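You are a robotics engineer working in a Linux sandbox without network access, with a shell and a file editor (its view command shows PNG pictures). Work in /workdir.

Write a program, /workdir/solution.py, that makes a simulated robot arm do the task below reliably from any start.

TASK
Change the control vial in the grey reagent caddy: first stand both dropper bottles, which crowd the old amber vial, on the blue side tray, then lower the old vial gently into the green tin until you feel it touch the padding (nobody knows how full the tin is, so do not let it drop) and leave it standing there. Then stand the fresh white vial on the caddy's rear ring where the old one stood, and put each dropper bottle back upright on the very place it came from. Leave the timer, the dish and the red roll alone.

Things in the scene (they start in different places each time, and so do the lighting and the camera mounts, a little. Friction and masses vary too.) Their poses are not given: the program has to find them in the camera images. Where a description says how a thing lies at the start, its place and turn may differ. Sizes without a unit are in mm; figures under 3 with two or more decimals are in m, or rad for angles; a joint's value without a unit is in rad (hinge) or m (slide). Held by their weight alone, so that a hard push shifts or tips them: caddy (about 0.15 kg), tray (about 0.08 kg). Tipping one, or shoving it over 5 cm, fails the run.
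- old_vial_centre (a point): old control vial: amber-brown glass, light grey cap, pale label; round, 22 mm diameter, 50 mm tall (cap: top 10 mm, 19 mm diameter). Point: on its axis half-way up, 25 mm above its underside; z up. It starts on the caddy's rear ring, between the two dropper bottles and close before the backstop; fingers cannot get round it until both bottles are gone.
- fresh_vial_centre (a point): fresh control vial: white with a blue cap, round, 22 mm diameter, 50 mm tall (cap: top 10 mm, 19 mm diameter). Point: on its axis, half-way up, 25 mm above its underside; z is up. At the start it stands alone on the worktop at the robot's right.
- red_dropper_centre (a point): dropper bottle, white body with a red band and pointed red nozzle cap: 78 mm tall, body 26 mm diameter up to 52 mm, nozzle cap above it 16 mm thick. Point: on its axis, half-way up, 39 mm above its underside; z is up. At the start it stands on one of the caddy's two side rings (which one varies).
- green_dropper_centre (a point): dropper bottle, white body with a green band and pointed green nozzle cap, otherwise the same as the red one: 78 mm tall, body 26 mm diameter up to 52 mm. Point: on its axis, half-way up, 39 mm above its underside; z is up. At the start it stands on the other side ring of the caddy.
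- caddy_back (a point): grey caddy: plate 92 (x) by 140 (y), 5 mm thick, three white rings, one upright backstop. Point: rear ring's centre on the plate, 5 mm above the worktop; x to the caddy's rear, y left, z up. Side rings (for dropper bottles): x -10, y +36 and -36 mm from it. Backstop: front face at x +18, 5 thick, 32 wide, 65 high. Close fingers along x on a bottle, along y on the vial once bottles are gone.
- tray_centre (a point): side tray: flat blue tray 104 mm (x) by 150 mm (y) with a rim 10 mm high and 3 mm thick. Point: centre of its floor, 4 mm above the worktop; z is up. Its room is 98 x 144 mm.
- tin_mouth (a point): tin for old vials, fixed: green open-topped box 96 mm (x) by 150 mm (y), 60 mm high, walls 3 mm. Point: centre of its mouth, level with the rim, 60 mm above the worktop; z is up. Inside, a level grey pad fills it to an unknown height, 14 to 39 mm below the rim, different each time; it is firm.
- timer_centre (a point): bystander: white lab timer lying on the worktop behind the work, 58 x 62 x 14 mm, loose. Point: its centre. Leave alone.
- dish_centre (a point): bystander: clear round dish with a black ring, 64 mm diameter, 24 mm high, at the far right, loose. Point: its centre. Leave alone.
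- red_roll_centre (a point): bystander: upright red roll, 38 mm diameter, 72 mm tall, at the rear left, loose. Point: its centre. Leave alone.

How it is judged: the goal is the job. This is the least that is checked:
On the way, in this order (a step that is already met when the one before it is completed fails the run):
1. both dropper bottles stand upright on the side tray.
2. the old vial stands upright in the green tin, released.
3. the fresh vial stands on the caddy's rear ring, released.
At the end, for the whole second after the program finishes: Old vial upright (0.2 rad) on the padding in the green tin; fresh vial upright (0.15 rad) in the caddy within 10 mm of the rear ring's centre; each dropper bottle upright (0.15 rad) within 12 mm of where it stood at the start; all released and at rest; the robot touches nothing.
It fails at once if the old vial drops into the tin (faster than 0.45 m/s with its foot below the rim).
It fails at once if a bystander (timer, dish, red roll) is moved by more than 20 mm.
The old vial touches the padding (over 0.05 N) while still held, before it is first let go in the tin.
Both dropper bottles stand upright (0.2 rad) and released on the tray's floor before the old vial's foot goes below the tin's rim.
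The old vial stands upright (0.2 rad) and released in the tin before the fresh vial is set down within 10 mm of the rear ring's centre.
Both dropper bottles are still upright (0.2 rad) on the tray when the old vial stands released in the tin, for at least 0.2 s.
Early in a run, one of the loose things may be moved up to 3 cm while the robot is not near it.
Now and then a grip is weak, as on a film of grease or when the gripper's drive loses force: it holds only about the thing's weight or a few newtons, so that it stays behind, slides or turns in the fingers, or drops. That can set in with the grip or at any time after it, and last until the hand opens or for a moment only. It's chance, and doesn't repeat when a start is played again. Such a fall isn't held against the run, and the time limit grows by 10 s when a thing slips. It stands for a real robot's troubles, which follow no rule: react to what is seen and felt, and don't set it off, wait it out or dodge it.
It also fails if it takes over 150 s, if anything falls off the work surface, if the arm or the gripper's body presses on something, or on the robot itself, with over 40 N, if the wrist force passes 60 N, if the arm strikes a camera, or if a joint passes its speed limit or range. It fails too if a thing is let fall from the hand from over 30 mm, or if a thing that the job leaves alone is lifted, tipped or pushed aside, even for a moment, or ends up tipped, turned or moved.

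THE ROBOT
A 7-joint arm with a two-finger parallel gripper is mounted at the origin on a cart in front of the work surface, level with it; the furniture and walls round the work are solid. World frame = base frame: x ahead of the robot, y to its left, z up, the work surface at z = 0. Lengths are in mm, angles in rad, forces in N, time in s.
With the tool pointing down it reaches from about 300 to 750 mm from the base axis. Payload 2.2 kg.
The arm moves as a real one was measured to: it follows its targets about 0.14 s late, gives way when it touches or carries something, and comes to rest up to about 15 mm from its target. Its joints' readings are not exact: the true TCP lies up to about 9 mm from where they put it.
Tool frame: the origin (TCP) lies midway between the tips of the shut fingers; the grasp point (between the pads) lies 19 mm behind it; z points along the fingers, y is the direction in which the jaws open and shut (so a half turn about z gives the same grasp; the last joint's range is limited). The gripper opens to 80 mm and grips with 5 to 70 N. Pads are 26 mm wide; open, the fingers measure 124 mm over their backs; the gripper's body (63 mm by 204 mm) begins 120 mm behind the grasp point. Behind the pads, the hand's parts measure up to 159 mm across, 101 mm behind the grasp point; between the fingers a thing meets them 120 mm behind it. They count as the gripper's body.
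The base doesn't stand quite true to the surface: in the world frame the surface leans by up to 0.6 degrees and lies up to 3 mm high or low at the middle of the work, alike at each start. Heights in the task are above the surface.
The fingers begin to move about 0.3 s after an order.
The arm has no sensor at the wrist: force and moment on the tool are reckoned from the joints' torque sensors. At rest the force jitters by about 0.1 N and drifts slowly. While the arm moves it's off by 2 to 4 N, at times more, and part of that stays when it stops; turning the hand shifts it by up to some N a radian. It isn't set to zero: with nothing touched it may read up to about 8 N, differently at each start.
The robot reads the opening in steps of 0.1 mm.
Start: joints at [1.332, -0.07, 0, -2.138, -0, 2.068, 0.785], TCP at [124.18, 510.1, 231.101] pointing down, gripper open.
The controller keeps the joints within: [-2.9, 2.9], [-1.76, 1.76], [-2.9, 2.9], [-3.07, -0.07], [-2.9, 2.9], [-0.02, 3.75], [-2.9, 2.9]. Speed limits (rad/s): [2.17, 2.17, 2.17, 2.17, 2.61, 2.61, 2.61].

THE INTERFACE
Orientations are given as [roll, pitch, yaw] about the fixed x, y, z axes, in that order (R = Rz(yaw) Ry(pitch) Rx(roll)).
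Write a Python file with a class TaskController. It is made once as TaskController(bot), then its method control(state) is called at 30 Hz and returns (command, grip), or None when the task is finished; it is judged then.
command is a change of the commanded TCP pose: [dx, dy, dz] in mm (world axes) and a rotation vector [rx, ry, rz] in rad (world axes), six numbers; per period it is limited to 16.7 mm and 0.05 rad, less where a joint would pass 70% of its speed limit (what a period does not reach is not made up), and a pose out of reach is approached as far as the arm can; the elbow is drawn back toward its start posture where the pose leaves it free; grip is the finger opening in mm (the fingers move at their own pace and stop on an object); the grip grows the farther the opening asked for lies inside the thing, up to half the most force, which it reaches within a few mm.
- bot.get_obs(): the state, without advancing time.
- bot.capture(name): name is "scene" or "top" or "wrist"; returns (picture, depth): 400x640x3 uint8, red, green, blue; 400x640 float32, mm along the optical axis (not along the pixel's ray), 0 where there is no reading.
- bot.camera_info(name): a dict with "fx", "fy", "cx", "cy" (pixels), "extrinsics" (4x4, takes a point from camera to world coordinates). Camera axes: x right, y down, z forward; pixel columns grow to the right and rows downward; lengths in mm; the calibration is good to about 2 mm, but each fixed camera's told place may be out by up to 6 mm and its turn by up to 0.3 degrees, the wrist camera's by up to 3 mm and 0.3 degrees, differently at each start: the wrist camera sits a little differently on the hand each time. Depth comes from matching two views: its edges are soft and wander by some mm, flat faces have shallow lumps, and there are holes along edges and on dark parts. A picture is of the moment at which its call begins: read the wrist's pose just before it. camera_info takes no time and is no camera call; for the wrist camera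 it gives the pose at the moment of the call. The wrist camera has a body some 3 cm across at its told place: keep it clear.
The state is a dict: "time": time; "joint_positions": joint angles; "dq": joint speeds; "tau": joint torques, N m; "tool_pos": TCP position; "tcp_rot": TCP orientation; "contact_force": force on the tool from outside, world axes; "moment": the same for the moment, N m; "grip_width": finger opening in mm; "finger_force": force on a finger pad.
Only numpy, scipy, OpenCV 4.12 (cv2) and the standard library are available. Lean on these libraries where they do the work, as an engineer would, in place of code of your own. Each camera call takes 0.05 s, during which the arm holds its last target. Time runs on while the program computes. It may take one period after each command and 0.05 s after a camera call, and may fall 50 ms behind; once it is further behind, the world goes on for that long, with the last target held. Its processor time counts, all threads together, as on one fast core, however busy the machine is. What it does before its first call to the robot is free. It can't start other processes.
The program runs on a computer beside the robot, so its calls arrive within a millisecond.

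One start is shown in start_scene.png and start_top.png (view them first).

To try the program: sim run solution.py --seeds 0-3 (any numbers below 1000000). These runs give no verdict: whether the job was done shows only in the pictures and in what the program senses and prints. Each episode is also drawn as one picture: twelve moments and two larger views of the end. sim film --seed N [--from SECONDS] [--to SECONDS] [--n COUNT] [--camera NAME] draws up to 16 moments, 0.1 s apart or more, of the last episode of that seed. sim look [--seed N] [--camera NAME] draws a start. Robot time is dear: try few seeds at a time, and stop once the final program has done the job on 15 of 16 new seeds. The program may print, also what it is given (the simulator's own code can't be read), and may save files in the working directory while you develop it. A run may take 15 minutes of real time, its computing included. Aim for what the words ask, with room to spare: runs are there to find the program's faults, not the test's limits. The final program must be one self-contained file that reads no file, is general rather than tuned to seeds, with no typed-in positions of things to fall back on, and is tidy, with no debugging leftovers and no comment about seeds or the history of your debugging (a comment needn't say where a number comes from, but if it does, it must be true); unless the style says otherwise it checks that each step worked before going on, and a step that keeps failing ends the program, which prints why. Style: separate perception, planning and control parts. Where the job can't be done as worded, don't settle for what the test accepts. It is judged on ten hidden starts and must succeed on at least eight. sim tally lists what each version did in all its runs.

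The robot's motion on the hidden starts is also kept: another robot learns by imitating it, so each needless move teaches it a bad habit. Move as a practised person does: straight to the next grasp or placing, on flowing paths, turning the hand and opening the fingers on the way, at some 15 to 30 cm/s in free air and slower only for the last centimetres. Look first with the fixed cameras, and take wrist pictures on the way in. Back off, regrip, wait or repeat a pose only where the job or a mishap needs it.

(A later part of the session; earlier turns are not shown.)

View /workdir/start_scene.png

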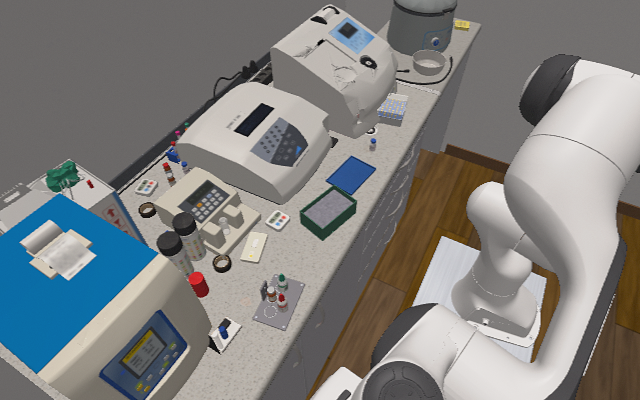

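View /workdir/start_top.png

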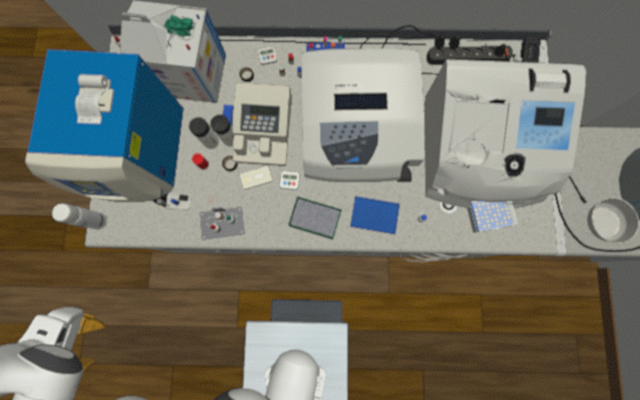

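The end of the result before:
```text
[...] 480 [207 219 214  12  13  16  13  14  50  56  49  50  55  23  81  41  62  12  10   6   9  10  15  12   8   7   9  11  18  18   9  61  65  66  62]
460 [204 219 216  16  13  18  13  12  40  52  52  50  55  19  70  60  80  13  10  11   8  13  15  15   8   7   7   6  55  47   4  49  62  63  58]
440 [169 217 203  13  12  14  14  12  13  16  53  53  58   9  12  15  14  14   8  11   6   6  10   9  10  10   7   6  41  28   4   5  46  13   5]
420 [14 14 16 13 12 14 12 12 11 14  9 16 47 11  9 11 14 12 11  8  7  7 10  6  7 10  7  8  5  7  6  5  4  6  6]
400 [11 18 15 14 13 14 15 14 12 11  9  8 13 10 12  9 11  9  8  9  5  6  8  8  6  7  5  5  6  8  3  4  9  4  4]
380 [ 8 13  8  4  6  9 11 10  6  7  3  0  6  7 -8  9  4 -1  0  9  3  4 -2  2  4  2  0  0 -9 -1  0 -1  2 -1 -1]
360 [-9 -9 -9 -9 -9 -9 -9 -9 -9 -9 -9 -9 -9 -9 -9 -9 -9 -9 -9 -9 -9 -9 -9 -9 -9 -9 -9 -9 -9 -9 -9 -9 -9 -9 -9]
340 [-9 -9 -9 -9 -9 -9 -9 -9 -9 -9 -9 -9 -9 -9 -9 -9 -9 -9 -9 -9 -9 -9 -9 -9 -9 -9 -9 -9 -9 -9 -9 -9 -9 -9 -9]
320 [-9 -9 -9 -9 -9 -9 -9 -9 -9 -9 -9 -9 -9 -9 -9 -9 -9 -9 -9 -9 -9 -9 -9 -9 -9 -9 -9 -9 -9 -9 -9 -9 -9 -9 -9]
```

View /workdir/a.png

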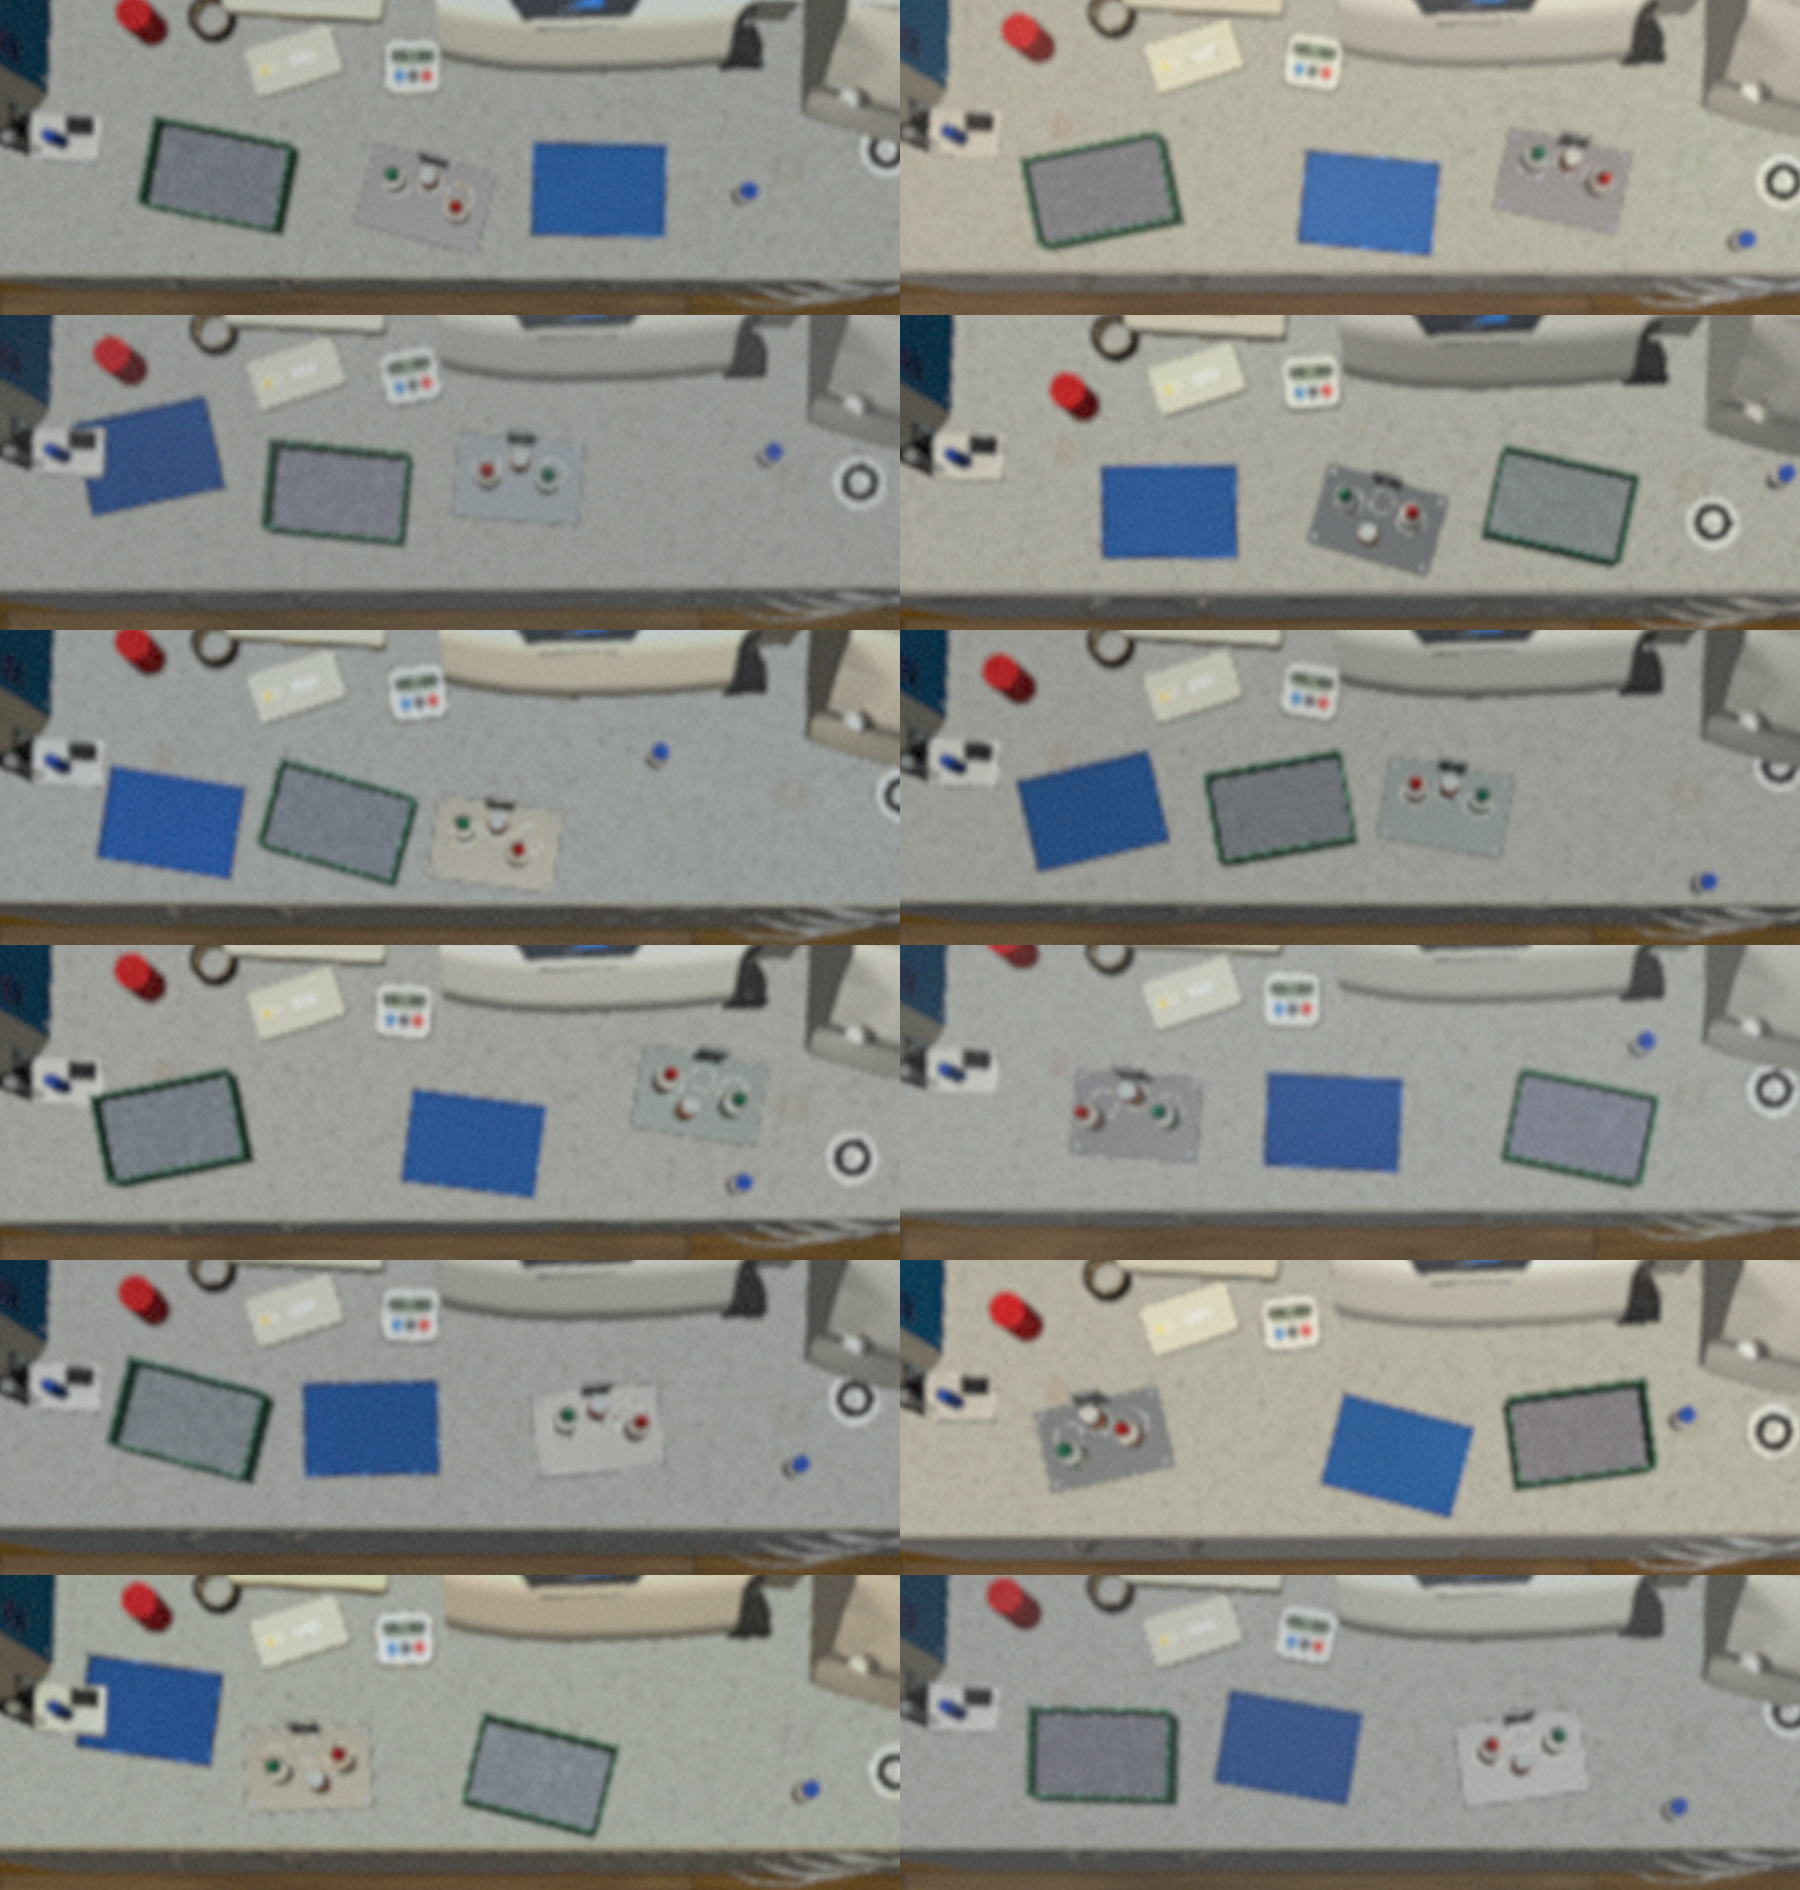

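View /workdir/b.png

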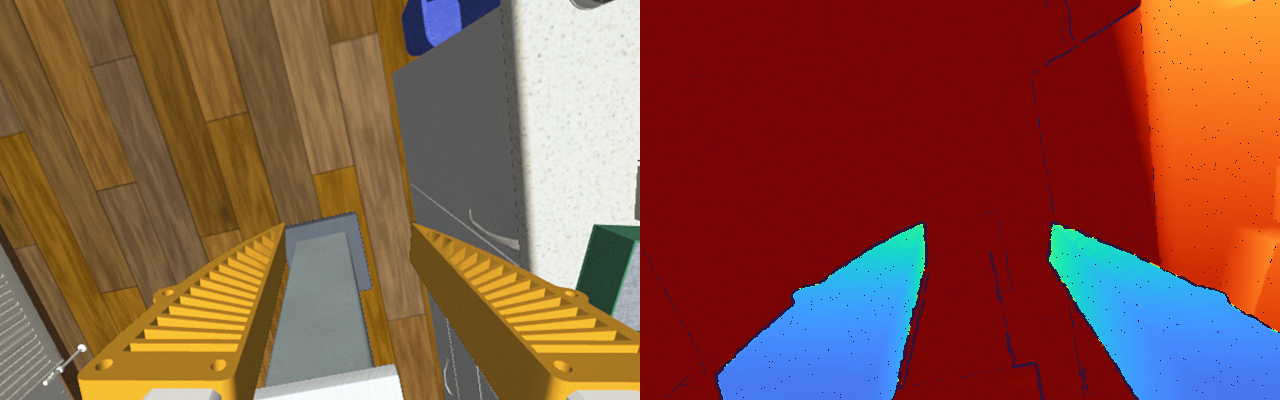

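```bash
cd /workdir; cat > ex1.py <<'E'
import numpy as np, pickle, cv2, time
from scipy.spatial.transform import Rotation as R
def Rt(y): return R.from_euler('xyz',[np.pi,0,y])
class TaskController:
    def __init__(s,bot):
        s.bot=bot; s.g=s.run(); s.log=[]; s.pics=[]; s.grip=80
    def control(s,st):
        s.st=st
        try: c=next(s.g)
        except StopIteration:
            pickle.dump((s.log,s.pics),open('/workdir/data/ex1.pkl','wb')); return None
        s.log.append((st,s.p.copy(),s.yaw,s.grip)); return c,s.grip
    def snap(s):
        s.pics.append((s.bot.get_obs(),s.bot.camera_info('wrist'))+tuple(s.bot.capture('wrist')))
    def go(s,p,yaw,T,hold=0.8):
        p0,y0=s.p.copy(),s.yaw; n=int(T*30); p=np.array(p,float)
        for i in range(1,n+1):
            u=i/n; u=u**3*(10-15*u+6*u*u)
            q=p0+(p-p0)*u; y=y0+(yaw-y0)*u
            c=np.r_[q-s.p,0,0,y-s.yaw]; s.p,s.yaw=q,y
            yield c
        for i in range(int(hold*30)): yield np.zeros(6)
    def run(s):
        s.p=s.st['tool_pos'].copy(); s.yaw=s.st['tcp_rot'][2]
        s.snap()
        yield from s.go([490,90,150],1.35,2.6); s.snap()
        yield from s.go([490,90,100],1.35,.8); s.snap()
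        s.grip=45
        yield from s.go([493,90,100],1.35,.3); s.snap()
        yield from s.go([496,90,100],1.35,.3)
        yield from s.go([496,93,100],1.35,.3)
        yield from s.go([500,90,100],-.2,1.4); s.snap()
        yield from s.go([500,280,110],-.2,1.2); s.snap()
        yield from s.go([510,-160,110],1.35,2.2); s.snap()
        yield from s.go([510,-160,50],1.35,4); s.snap()
        s.grip=0
        yield from s.go([450,-380,110],0,1.8); s.snap()
        s.grip=22
        yield from s.go([450,-380,90],0,.5); s.snap()
E
sim run ex1.py --seeds 0; python3 -c "
from common import *
np.set_printoptions(precision=2,suppress=True,linewidth=250)
log,pics=pickle.load(open('data/ex1.pkl','rb'))
for st,p,y,g in log[::4]: print('%.2f'%st['time'],p,st['tool_pos']-p,'%.3f %.3f %.3f'%((st['tcp_rot'][0])%(2*np.pi)-np.pi,st['tcp_rot'][1],st['tcp_rot'][2]-y),st['contact_force'],g,st['grip_width'])
o=[p[2][...,::-1] for p in pics[1:]]
cv2.imwrite('a.png',np.vstack([np.hstack(o[i:i+3]) for i in (0,3,6)]))
o=[]
for p in pics[1:]:
    P=cloud(p[1],p[3]); h=cv2.applyColorMap(np.clip((P[...,2]+10)*2.5,0,255).astype('u1'),cv2.COLORMAP_TURBO); h[p[3]==0]=0;o.append(h)
cv2.imwrite('b.png',np.vstack([np.hstack(o[i:i+3]) for i in (0,3,6)]))
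"
```

View /workdir/a.png

View /workdir/b.png

```text
seed 0: ran (26.0 s)
  peaks (forces smoothed over 0.04 s; joint_speed as a share of its limit): {'wrist_N': 1.26, 'joint_speed': 0.7}
seed 0 drawn, picture: /workdir/pics/film_20_0.png
1 run
0.00 [124.86 510.11 231.03] [-0.01  0.01  0.  ] 0.000 0.000 -0.000 [ 1.59  1.   -1.54] 80 80.497
0.18 [125.72 509.12 230.84] [-0.86  1.    0.19] 0.000 0.000 -0.000 [ 1.55  1.03 -1.42] 80 80.497
0.32 [129.53 504.73 229.99] [-4.21  5.25  1.02] 0.000 0.000 -0.001 [ 0.62 -0.21 -1.28] 80 80.497
0.45 [137.81 495.21 228.15] [-10.17  13.13   1.71] 0.001 0.003 -0.007 [ 0.04  0.39 -2.22] 80 80.093
0.58 [151.37 479.6  225.14] [-17.69  23.37   0.83] 0.002 0.011 -0.010 [-0.73  2.87 -3.41] 80 79.992
0.72 [170.43 457.68 220.92] [-24.29  34.57  -0.3 ] 0.004 0.018 -0.012 [ 0.63  3.65 -4.2 ] 80 79.992
0.85 [194.69 429.77 215.53] [-29.46  44.34   0.23] 0.008 0.022 -0.014 [ 1.72  1.92 -1.89] 80 79.992
0.98 [223.42 396.71 209.16] [-32.67  51.34   2.16] 0.009 0.023 -0.015 [ 1.48  2.88 -2.35] 80 79.992
1.12 [255.59 359.7  202.02] [-34.69  55.48   4.22] 0.009 0.023 -0.017 [-0.21  2.44 -3.08] 80 79.992
1.25 [289.9  320.22 194.4 ] [-35.88  56.92   5.6 ] 0.009 0.023 -0.018 [ 0.59  0.63 -0.86] 80 79.992
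1.38 [324.95 279.9  186.63] [-36.38  55.94   6.2 ] 0.009 0.021 -0.018 [ 1.82  3.92 -3.79] 80 79.992
1.52 [359.27 240.41 179.01] [-36.28  53.06   6.25] 0.011 0.017 -0.019 [ 0.3   1.73 -1.01] 80 79.992
1.65 [391.43 203.41 171.87] [-35.99  48.67   6.62] 0.012 0.011 -0.018 [ 2.66  3.09 -4.92] 80 79.992
1.78 [420.16 170.35 165.5 ] [-36.57  43.19   9.27] 0.013 -0.003 -0.018 [0.57 1.7  0.03] 80 79.992
1.92 [444.42 142.44 160.11] [-36.88  35.94   9.13] 0.011 -0.014 -0.015 [ 1.7   1.97 -2.41] 80 79.992
2.05 [463.48 120.51 155.89] [-34.    26.39   7.53] 0.003 -0.012 -0.011 [ 1.78  0.42 -2.19] 80 79.992
2.18 [477.04 104.91 152.88] [-28.21  18.01   6.01] -0.001 -0.007 -0.008 [ 1.    1.15 -1.42] 80 79.992
2.32 [485.32  95.39 151.04] [-21.19  11.07   4.06] -0.002 -0.002 -0.007 [ 1.31  0.88 -2.09] 80 79.992
2.45 [489.13  91.   150.19] [-14.2    4.13   1.66] -0.001 0.003 -0.006 [ 0.9   1.87 -1.91] 80 79.992
2.58 [489.99  90.01 150.  ] [-9.03 -1.03 -0.25] -0.001 0.007 -0.006 [ 2.35  1.71 -1.91] 80 79.992
2.72 [490.  90. 150.] [-6.76 -2.38 -1.04] -0.001 0.010 -0.006 [ 0.73  1.64 -3.26] 80 79.992
2.85 [490.  90. 150.] [-6.46 -1.65 -1.01] -0.001 0.011 -0.005 [ 0.39  0.72 -2.71] 80 79.992
2.98 [490.  90. 150.] [-6.44 -1.11 -0.68] -0.002 0.010 -0.005 [ 1.27  1.63 -2.43] 80 79.992
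3.12 [490.  90. 150.] [-6.34 -1.15 -0.39] -0.002 0.010 -0.005 [ 2.17  1.62 -3.08] 80 79.992
3.25 [490.  90. 150.] [-6.25 -1.34 -0.23] -0.003 0.010 -0.005 [ 2.11  1.   -2.57] 80 79.992
3.38 [490.  90. 150.] [-6.23 -1.45 -0.21] -0.003 0.011 -0.005 [ 1.82  1.08 -2.51] 80 79.992
3.57 [490.   90.  149.2] [-6.26 -1.54  0.49] -0.003 0.011 -0.005 [ 0.95  1.55 -2.4 ] 80 79.992
3.70 [490.    90.   142.39] [-6.35 -1.52  6.91] -0.002 0.011 -0.005 [ 0.79  1.65 -2.68] 80 79.992
3.83 [490.    90.   128.89] [-5.1  -1.11 17.69] -0.003 0.010 -0.005 [ 0.53  0.68 -1.23] 80 79.992
3.97 [490.    90.   113.76] [-2.45 -0.57 24.18] -0.005 0.009 -0.005 [ 0.01  1.75 -1.76] 80 79.992
4.10 [490.    90.   103.23] [-1.27 -0.47 19.71] -0.005 0.011 -0.005 [ 0.72  1.03 -2.17] 80 79.992
4.23 [490.    90.   100.03] [-1.43 -0.91  8.09] -0.002 0.015 -0.004 [ 1.62  0.07 -2.36] 80 79.992
4.37 [490.  90. 100.] [-1.49 -1.38  0.  ] 0.001 0.020 -0.004 [-0.75  0.68 -4.68] 80 79.992
4.50 [490.  90. 100.] [-1.44 -1.47 -1.41] 0.002 0.020 -0.004 [ 0.5   1.12 -2.61] 80 79.992
4.63 [490.  90. 100.] [-1.27 -1.55 -1.43] 0.002 0.019 -0.005 [-0.11  1.18 -2.65] 80 79.992
4.77 [490.  90. 100.] [-1.25 -1.54 -1.47] 0.002 0.019 -0.005 [-0.07  1.1  -2.75] 80 79.992
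4.90 [490.  90. 100.] [-1.26 -1.43 -1.52] 0.002 0.019 -0.005 [-0.19  1.16 -2.8 ] 80 79.992
5.03 [490.  90. 100.] [-1.28 -1.32 -1.57] 0.002 0.018 -0.005 [-0.24  1.15 -2.91] 80 79.992
5.22 [490.63  90.   100.  ] [-1.92 -1.23 -1.61] 0.003 0.018 -0.005 [-0.57  0.7  -2.46] 45 79.992
5.35 [492.77  90.   100.  ] [-3.96 -1.21 -1.61] 0.002 0.017 -0.005 [-0.5   1.11 -2.68] 45 79.992
5.48 [493.  90. 100.] [-3.92 -1.31 -1.58] 0.002 0.017 -0.005 [-0.2   0.77 -2.59] 45 78.881
5.62 [493.  90. 100.] [-3.8  -1.45 -1.59] 0.002 0.016 -0.006 [-0.4   0.71 -2.54] 45 67.569
5.75 [493.  90. 100.] [-3.8  -1.41 -1.62] 0.002 0.016 -0.006 [ 0.04  0.61 -2.54] 45 54.338
5.88 [493.  90. 100.] [-3.82 -1.31 -1.64] 0.002 0.016 -0.006 [ 0.19  0.92 -2.71] 45 45.753
6.02 [493.  90. 100.] [-3.83 -1.23 -1.67] 0.002 0.015 -0.006 [ 0.14  0.97 -2.79] 45 45.046
6.15 [493.  90. 100.] [-3.84 -1.16 -1.69] 0.002 0.015 -0.006 [ 0.33  1.22 -3.09] 45 45.046
6.33 [493.23  90.   100.  ] [-4.09 -1.09 -1.72] 0.002 0.015 -0.006 [ 0.57  1.27 -3.18] 45 45.046
6.47 [495.37  90.   100.  ] [-6.17 -1.09 -1.71] 0.002 0.014 -0.006 [ 0.41  1.33 -2.92] 45 45.046
6.60 [496.  90. 100.] [-6.53 -1.17 -1.64] 0.002 0.014 -0.006 [ 0.4   1.2  -2.64] 45 45.046
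6.73 [496.  90. 100.] [-6.22 -1.32 -1.45] 0.001 0.014 -0.006 [ 0.59  2.1  -3.01] 45 45.046
6.87 [496.  90. 100.] [-6.08 -1.33 -1.37] 0.001 0.013 -0.006 [-0.27  2.53 -3.21] 45 45.046
7.00 [496.  90. 100.] [-6.09 -1.25 -1.37] 0.001 0.013 -0.006 [-0.43  2.48 -3.12] 45 45.046
7.13 [496.  90. 100.] [-6.11 -1.17 -1.39] 0.001 0.013 -0.006 [-0.52  2.56 -2.92] 45 45.046
7.27 [496.  90. 100.] [-6.12 -1.13 -1.4 ] 0.002 0.013 -0.006 [-0.21  2.73 -3.07] 45 45.046
7.40 [496.    90.03 100.  ] [-6.13 -1.13 -1.4 ] 0.002 0.012 -0.006 [-0.07  2.27 -3.04] 45 45.046
7.53 [496.    91.81 100.  ] [-6.14 -2.81 -1.41] 0.002 0.012 -0.006 [ 0.56  2.38 -3.07] 45 45.046
7.67 [496.  93. 100.] [-6.15 -3.07 -1.3 ] 0.002 0.012 -0.004 [ 1.47  2.86 -3.23] 45 45.046
7.80 [496.  93. 100.] [-6.2  -1.57 -1.14] 0.001 0.012 -0.002 [ 1.59  2.92 -3.27] 45 45.046
7.93 [496.  93. 100.] [-6.23 -1.   -1.09] 0.001 0.011 -0.000 [ 2.23  2.31 -2.9 ] 45 45.046
8.07 [496.  93. 100.] [-6.21 -1.11 -1.1 ] 0.001 0.011 -0.001 [ 2.18  2.3  -2.55] 45 45.046
8.20 [496.  93. 100.] [-6.19 -1.26 -1.11] 0.001 0.011 -0.001 [ 2.24  2.31 -2.42] 45 45.046
8.33 [496.  93. 100.] [-6.18 -1.28 -1.11] 0.001 0.011 -0.001 [ 1.92  2.05 -2.07] 45 45.046
8.47 [496.  93. 100.] [-6.2  -1.22 -1.12] 0.002 0.011 -0.001 [ 1.86  2.08 -2.11] 45 45.046
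8.60 [496.03  92.98 100.  ] [-6.24 -1.16 -1.12] 0.002 0.011 0.010 [ 1.92  2.14 -2.14] 45 45.046
8.73 [496.2   92.85 100.  ] [-6.33 -1.4  -1.12] 0.002 0.011 0.076 [ 2.11  2.42 -2.22] 45 45.046
8.87 [496.58  92.57 100.  ] [-6.43 -2.2  -1.06] 0.001 0.011 0.173 [ 1.06  1.94 -2.19] 45 45.046
9.00 [497.14  92.14 100.  ] [-6.72 -2.1  -0.91] -0.001 0.011 0.269 [ 0.97  0.62 -1.65] 45 45.046
9.13 [497.82  91.63 100.  ] [-7.04 -1.52 -0.63] -0.003 0.010 0.357 [ 2.98  1.37 -2.36] 45 45.046
9.27 [498.53  91.1  100.  ] [-7.3  -0.91 -0.3 ] -0.005 0.008 0.438 [ 4.34  0.63 -0.49] 45 45.046
9.40 [499.16  90.63 100.  ] [-7.44 -0.35  0.02] -0.007 0.006 0.485 [ 4.57 -2.7  -3.05] 45 45.046
9.53 [499.63  90.27 100.  ] [-7.38  0.08  0.17] -0.009 0.004 0.470 [ 7.56 -3.73 -1.92] 45 45.046
9.67 [499.91  90.07 100.  ] [-7.15  0.12  0.12] -0.009 0.003 0.396 [ 6.44 -6.73 -1.12] 45 45.046
9.80 [500.  90. 100.] [-6.85 -0.17 -0.01] -0.010 0.002 0.308 [ 8.37 -6.14 -1.5 ] 45 45.046
9.93 [500.  90. 100.] [-6.63 -0.33 -0.08] -0.010 0.001 0.253 [ 6.99 -7.32 -0.23] 45 45.046
10.07 [500.  90. 100.] [-6.51 -0.6  -0.09] -0.010 0.001 0.236 [ 6.98 -6.81 -1.84] 45 45.046
10.20 [500.  90. 100.] [-6.39 -1.17 -0.07] -0.010 0.001 0.230 [ 7.78 -6.36 -2.04] 45 45.046
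10.33 [500.  90. 100.] [-6.28 -1.74 -0.07] -0.010 0.001 0.229 [ 8.33 -6.82 -1.63] 45 45.046
10.47 [500.  90. 100.] [-6.2  -2.16 -0.06] -0.010 0.001 0.228 [ 8.4  -6.   -2.03] 45 45.046
10.60 [500.  90. 100.] [-6.14 -2.48 -0.06] -0.010 0.001 0.227 [ 8.03 -6.04 -1.73] 45 45.046
10.78 [500.    90.3  100.02] [-6.12 -2.92 -0.09] -0.010 0.001 0.227 [ 8.17 -6.17 -1.4 ] 45 45.046
10.92 [500.    96.74 100.35] [-6.12 -9.05 -0.39] -0.010 0.001 0.227 [ 8.26 -6.11 -1.97] 45 45.046
11.05 [500.   115.64 101.35] [ -5.93 -24.13  -1.04] -0.009 -0.000 0.225 [ 8.23 -7.92 -2.61] 45 45.046
11.18 [500.   146.7  102.98] [ -5.06 -42.27  -1.62] -0.007 -0.004 0.222 [ 8.08 -8.39 -3.67] 45 45.046
11.32 [500. 185. 105.] [ -3.73 -54.81  -1.82] -0.004 -0.010 0.219 [ 9.14 -9.22 -2.99] 45 45.046
11.45 [500.   223.3  107.02] [ -4.18 -55.41  -1.44] -0.000 -0.012 0.218 [ 8.67 -7.8  -2.57] 45 45.046
11.58 [500.   254.36 108.65] [ -5.72 -44.79  -0.57] 0.005 -0.011 0.219 [ 8.22 -6.1  -2.2 ] 45 45.046
11.72 [500.   273.26 109.65] [ -7.12 -27.7    0.05] 0.010 -0.009 0.219 [ 9.65 -5.91 -1.84] 45 45.046
11.85 [500.   279.7  109.98] [ -7.11 -10.51  -0.13] 0.013 -0.006 0.219 [ 8.06 -6.53 -2.89] 45 45.046
11.98 [500. 280. 110.] [-5.58 -1.06 -1.08] 0.013 -0.003 0.219 [ 7.92 -7.09 -2.77] 45 45.046
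12.12 [500. 280. 110.] [-3.99 -0.02 -1.96] 0.013 -0.002 0.218 [ 8.33 -6.95 -2.39] 45 45.046
12.25 [500. 280. 110.] [-3.45 -0.68 -2.06] 0.013 -0.002 0.217 [ 7.47 -6.22 -2.52] 45 45.046
12.38 [500. 280. 110.] [-3.11 -1.25 -2.02] 0.012 -0.002 0.215 [ 6.49 -6.04 -1.6 ] 45 45.046
12.52 [500. 280. 110.] [-2.85 -1.7  -2.01] 0.012 -0.002 0.215 [ 7.98 -5.88 -2.33] 45 45.046
12.65 [500. 280. 110.] [-2.71 -1.96 -2.03] 0.012 -0.002 0.214 [ 8.09 -5.57 -2.17] 45 45.046
12.83 [500.   279.88 110.  ] [-2.68 -1.9  -2.06] 0.011 -0.002 0.214 [ 8.45 -5.47 -2.08] 45 45.046
12.97 [500.07 277.13 110.  ] [-2.71  0.78 -2.08] 0.011 -0.003 0.205 [ 8.41 -5.96 -1.85] 45 45.046
13.10 [500.27 267.96 110.  ] [-2.43  8.87 -2.13] 0.010 -0.003 0.171 [ 8.64 -5.11 -2.05] 45 45.046
13.23 [500.68 250.23 110.  ] [-0.79 22.15 -2.28] 0.008 -0.003 0.127 [ 7.41 -6.12 -2.22] 45 45.046
13.37 [501.29 223.27 110.  ] [ 2.59 37.68 -3.79] 0.003 -0.001 0.087 [ 7.71 -4.65 -1.63] 45 45.046
13.50 [502.1  187.65 110.  ] [ 5.1  50.21 -7.37] -0.004 0.008 0.049 [ 8.26 -2.58 -1.32] 45 45.046
13.63 [503.07 144.91 110.  ] [ 7.63 57.53 -9.13] -0.007 0.015 0.015 [ 6.75 -5.34 -4.  ] 45 45.046
13.77 [504.15  97.29 110.  ] [ 9.52 60.61 -8.72] -0.007 0.018 -0.011 [ 7.14 -2.38 -3.54] 45 45.046
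13.90 [505.28  47.51 110.  ] [ 9.45 62.01 -7.46] -0.006 0.020 -0.035 [ 4.4  -1.39 -3.04] 45 45.046
14.03 [506.4   -1.55 110.  ] [ 7.79 63.82 -6.34] -0.003 0.021 -0.052 [ 5.19  0.68 -1.98] 45 45.046
14.17 [507.43 -47.05 110.  ] [ 5.72 64.22 -5.7 ] 0.001 0.022 -0.056 [ 4.75 -0.48 -0.48] 45 45.046
14.30 [508.33 -86.47 110.  ] [ 3.81 59.83 -5.33] 0.004 0.022 -0.041 [ 2.52  0.44 -2.08] 45 45.046
14.43 [ 509.04 -117.9   110.  ] [ 0.07 50.82 -4.99] 0.007 0.019 -0.010 [ 2.68  0.4  -3.09] 45 45.046
14.57 [ 509.55 -140.24  110.  ] [-4.79 40.24 -4.25] 0.008 0.016 0.028 [ 0.57  0.34 -2.45] 45 45.046
14.70 [ 509.85 -153.52  110.  ] [-7.18 30.32 -1.93] 0.004 0.013 0.068 [-0.57  0.81 -2.64] 45 45.046
14.83 [ 509.98 -159.11  110.  ] [-7.37 21.91  0.23] -0.000 0.013 0.105 [-0.03  0.3  -1.54] 45 45.046
14.97 [ 510. -160.  110.] [-6.93 15.91  0.67] -0.002 0.014 0.131 [-1.09  1.91 -2.09] 45 45.046
15.10 [ 510. -160.  110.] [-6.38 14.67  0.04] -0.001 0.014 0.142 [-1.63  1.79 -1.38] 45 45.046
15.23 [ 510. -160.  110.] [-5.81 16.01 -0.53] -0.000 0.013 0.146 [-1.11  1.05 -1.13] 45 45.046
15.37 [ 510. -160.  110.] [-5.5  16.95 -0.68] 0.000 0.013 0.147 [-1.09  0.6  -2.27] 45 45.046
15.50 [ 510. -160.  110.] [-5.39 17.05 -0.67] -0.000 0.012 0.147 [-1.55  0.34 -2.35] 45 45.046
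15.63 [ 510. -160.  110.] [-5.37 16.95 -0.67] -0.000 0.011 0.147 [-0.71  0.24 -2.58] 45 45.046
15.77 [ 510. -160.  110.] [-5.34 17.   -0.7 ] -0.000 0.011 0.147 [-0.41  0.63 -2.7 ] 45 45.046
15.95 [ 510.   -160.    109.98] [-5.29 17.15 -0.71] -0.001 0.010 0.146 [-1.02  1.3  -2.66] 45 45.046
16.08 [ 510.   -160.    109.84] [-5.25 17.3  -0.61] -0.001 0.009 0.147 [-0.87  1.56 -2.59] 45 45.046
16.22 [ 510.   -160.    109.49] [-5.22 17.44 -0.29] -0.001 0.009 0.147 [-1.08  1.49 -2.46] 45 45.046
16.35 [ 510.   -160.    108.85] [-5.22 17.54  0.28] -0.001 0.008 0.147 [-1.85  1.28 -1.85] 45 45.046
16.48 [ 510.   -160.    107.87] [-5.32 17.65  0.96] -0.000 0.008 0.147 [-0.69  1.76 -2.41] 45 45.046
16.62 [ 510.   -160.    106.52] [-5.6  17.79  1.61] 0.001 0.007 0.147 [-0.73  1.9  -2.48] 45 45.046
16.75 [ 510.  -160.   104.8] [-6.03 17.97  2.24] 0.003 0.007 0.147 [-1.34  2.49 -2.9 ] 45 45.046
16.88 [ 510.   -160.    102.69] [-6.52 18.15  2.93] 0.005 0.006 0.147 [ 0.29  1.04 -1.68] 45 45.046
17.02 [ 510.   -160.    100.22] [-6.42 18.13  3.66] 0.006 0.006 0.147 [-0.45  0.45 -1.64] 45 45.046
17.15 [ 510.   -160.     97.41] [-6.05 18.    4.28] 0.006 0.006 0.147 [-1.    1.58 -1.25] 45 45.046
17.28 [ 510.  -160.    94.3] [-5.64 17.85  4.76] 0.006 0.006 0.147 [-0.11  0.94 -2.33] 45 45.046
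17.42 [ 510.   -160.     90.95] [-5.21 17.69  5.19] 0.007 0.006 0.147 [-0.66 -0.02 -2.38] 45 45.046
17.55 [ 510.   -160.     87.41] [-4.76 17.51  5.57] 0.007 0.006 0.147 [-1.68 -0.13 -3.58] 45 45.046
17.68 [ 510.   -160.     83.74] [-4.29 17.32  5.89] 0.007 0.007 0.147 [-2.08  1.22 -3.25] 45 45.046
17.82 [ 510. -160.   80.] [-3.83 17.14  6.11] 0.007 0.007 0.147 [-1.76  3.21 -1.59] 45 45.046
17.95 [ 510.   -160.     76.26] [-3.38 16.96  6.24] 0.007 0.007 0.147 [ 0.14  1.71 -1.05] 45 45.046
18.08 [ 510.   -160.     72.59] [-2.97 16.79  6.25] 0.008 0.007 0.147 [ 0.52  2.58 -0.66] 45 45.046
18.22 [ 510.   -160.     69.05] [-2.58 16.64  6.17] 0.008 0.007 0.147 [-1.77  0.82 -2.78] 45 45.046
18.35 [ 510.  -160.    65.7] [-2.22 16.52  6.  ] 0.008 0.008 0.147 [-0.75 -0.31 -2.77] 45 45.046
18.48 [ 510.   -160.     62.59] [-1.91 16.42  5.74] 0.008 0.008 0.147 [ 0.4   0.9  -0.77] 45 45.046
18.62 [ 510.   -160.     59.78] [-1.63 16.33  5.4 ] 0.008 0.008 0.147 [-1.42  1.54 -2.33] 45 45.046
18.75 [ 510.   -160.     57.31] [-1.4  16.26  4.99] 0.008 0.008 0.147 [-2.04  1.57 -2.92] 45 45.046
18.88 [ 510.  -160.    55.2] [-1.21 16.22  4.55] 0.009 0.008 0.147 [ 0.49  0.38 -2.3 ] 45 45.046
19.02 [ 510.   -160.     53.48] [-1.06 16.2   4.06] 0.009 0.007 0.148 [ 0.07  0.12 -2.24] 45 45.046
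19.15 [ 510.   -160.     52.13] [-0.93 16.2   3.58] 0.009 0.007 0.148 [ 0.62  1.29 -2.2 ] 45 45.046
19.28 [ 510.   -160.     51.15] [-0.83 16.22  3.12] 0.009 0.007 0.148 [-0.24  2.33 -2.52] 45 45.046
19.42 [ 510.   -160.     50.51] [-0.76 16.25  2.68] 0.009 0.007 0.147 [-1.08  1.59 -3.  ] 45 45.046
19.55 [ 510.   -160.     50.16] [-0.72 16.3   2.31] 0.009 0.006 0.147 [ 0.03  2.46 -2.06] 45 45.046
19.68 [ 510.   -160.     50.02] [-0.68 16.36  2.05] 0.009 0.006 0.147 [ 0.07  2.81 -1.03] 45 45.046
19.82 [ 510. -160.   50.] [-0.65 16.42  1.9 ] 0.009 0.006 0.147 [ 0.01  2.47 -1.11] 45 45.046
19.95 [ 510. -160.   50.] [-0.62 16.48  1.88] 0.009 0.005 0.147 [-0.1   2.55 -1.08] 45 45.046
20.08 [ 510. -160.   50.] [-0.6  16.53  1.88] 0.008 0.005 0.147 [-0.03  3.14 -1.02] 45 45.046
20.22 [ 510. -160.   50.] [-0.59 16.59  1.87] 0.008 0.005 0.147 [-0.07  2.86 -0.98] 45 45.046
20.35 [ 510. -160.   50.] [-0.57 16.64  1.86] 0.008 0.005 0.147 [-0.02  2.52 -1.16] 45 45.046
20.48 [ 510. -160.   50.] [-0.55 16.7   1.85] 0.008 0.004 0.147 [ 0.54  2.35 -1.3 ] 45 45.046
20.62 [ 510. -160.   50.] [-0.54 16.73  1.85] 0.008 0.004 0.147 [ 0.62  2.43 -1.38] 45 45.046
20.80 [ 509.78 -160.8    50.22] [-0.32 17.57  1.62] 0.008 0.004 0.152 [ 0.63  2.52 -1.31] 0 45.046
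20.93 [ 508.46 -165.66   51.54] [ 0.85 21.88  0.29] 0.008 0.004 0.181 [-0.45  2.73 -2.8 ] 0 45.046
21.07 [ 505.42 -176.81   54.58] [ 2.94 29.7  -2.74] 0.008 0.004 0.238 [-0.28  1.76 -0.91] 0 41.612
21.20 [ 500.51 -194.81   59.49] [ 5.17 38.69 -7.63] 0.008 0.005 0.298 [-0.77  3.14 -1.13] 0 29.29
21.33 [ 493.94 -218.88   66.06] [  6.8   45.97 -13.76] 0.007 0.009 0.351 [ 1.25  2.24 -1.29] 0 16.059
21.47 [ 486.2  -247.27   73.8 ] [  9.2   50.23 -18.59] 0.001 0.013 0.391 [ 1.61  0.66 -3.75] 0 3.0300000000000002
21.60 [ 477.92 -277.63   82.08] [  9.94  51.71 -20.42] -0.001 0.015 0.413 [ 3.4   1.04 -2.63] 0 0.505
21.73 [ 469.82 -307.33   90.18] [  9.31  50.42 -19.5 ] -0.004 0.015 0.415 [ 6.04  2.6  -2.6 ] 0 0.505
21.87 [ 462.59 -333.83   97.41] [  7.38  46.6  -17.03] -0.008 0.015 0.396 [ 5.07 -1.41 -0.45] 0 0.505
22.00 [ 456.81 -355.03  103.19] [  4.26  41.02 -12.97] -0.011 0.012 0.360 [ 6.95 -3.16 -2.84] 0 0.505
22.13 [ 452.83 -369.62  107.17] [ 0.74 34.24 -7.97] -0.013 0.009 0.312 [ 6.63 -4.18 -3.91] 0 0.505
22.27 [ 450.69 -377.46  109.31] [-2.4  27.21 -3.18] -0.014 0.005 0.259 [ 6.68 -3.82 -3.  ] 0 0.505
22.40 [ 450.03 -379.89  109.97] [-4.46 20.95 -0.1 ] -0.014 0.003 0.213 [ 7.17 -3.71 -1.89] 0 0.505
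22.53 [ 450. -380.  110.] [-5.46 17.06  0.56] -0.015 0.004 0.186 [ 8.01 -5.13 -2.2 ] 0 0.505
22.67 [ 450. -380.  110.] [-5.1  16.8  -0.25] -0.013 0.004 0.178 [ 8.03 -6.17 -3.22] 0 0.505
22.80 [ 450. -380.  110.] [-4.28 17.85 -0.94] -0.012 0.003 0.175 [ 8.88 -3.98 -2.76] 0 0.505
22.93 [ 450. -380.  110.] [-3.71 18.47 -1.13] -0.010 0.001 0.174 [ 7.93 -4.18 -2.4 ] 0 0.505
23.07 [ 450. -380.  110.] [-3.4  18.62 -1.18] -0.009 -0.000 0.173 [ 7.95 -6.11 -1.54] 0 0.505
23.20 [ 450. -380.  110.] [-3.17 18.77 -1.25] -0.007 -0.002 0.172 [ 7.01 -5.36 -2.05] 0 0.505
23.38 [ 450.   -380.    109.62] [-2.79 19.13 -0.99] -0.006 -0.003 0.171 [ 7.2  -5.27 -2.16] 22 0.505
23.52 [ 450.   -380.    103.65] [-2.63 19.41  4.78] -0.005 -0.004 0.171 [ 7.36 -5.17 -1.38] 22 0.505
23.65 [ 450.  -380.    94.2] [-3.14 20.2  11.93] -0.001 -0.002 0.170 [ 6.52 -6.89 -0.56] 22 0.505
23.78 [ 450.   -380.     90.05] [-3.59 20.43  9.55] 0.003 0.001 0.170 [ 8.13 -5.32 -2.23] 22 9.696
23.92 [ 450. -380.   90.] [-3.61 20.21  2.09] 0.004 0.004 0.170 [ 7.69 -4.36 -3.04] 22 20.503
24.05 [ 450. -380.   90.] [-3.66 20.47 -1.53] 0.006 0.005 0.170 [ 8.94 -5.44 -4.45] 22 21.916999999999998
24.18 [ 450. -380.   90.] [-3.38 20.7  -1.8 ] 0.007 0.004 0.169 [ 9.19 -5.95 -2.96] 22 22.018
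24.32 [ 450. -380.   90.] [-3.15 20.87 -1.88] 0.008 0.003 0.169 [ 9.06 -6.47 -2.69] 22 22.018
24.45 [ 450. -380.   90.] [-2.96 21.09 -1.97] 0.009 0.002 0.168 [ 8.6  -7.07 -2.24] 22 22.018
24.58 [ 450. -380.   90.] [-2.75 21.32 -2.05] 0.010 0.001 0.167 [ 8.38 -5.47 -1.76] 22 22.018
```

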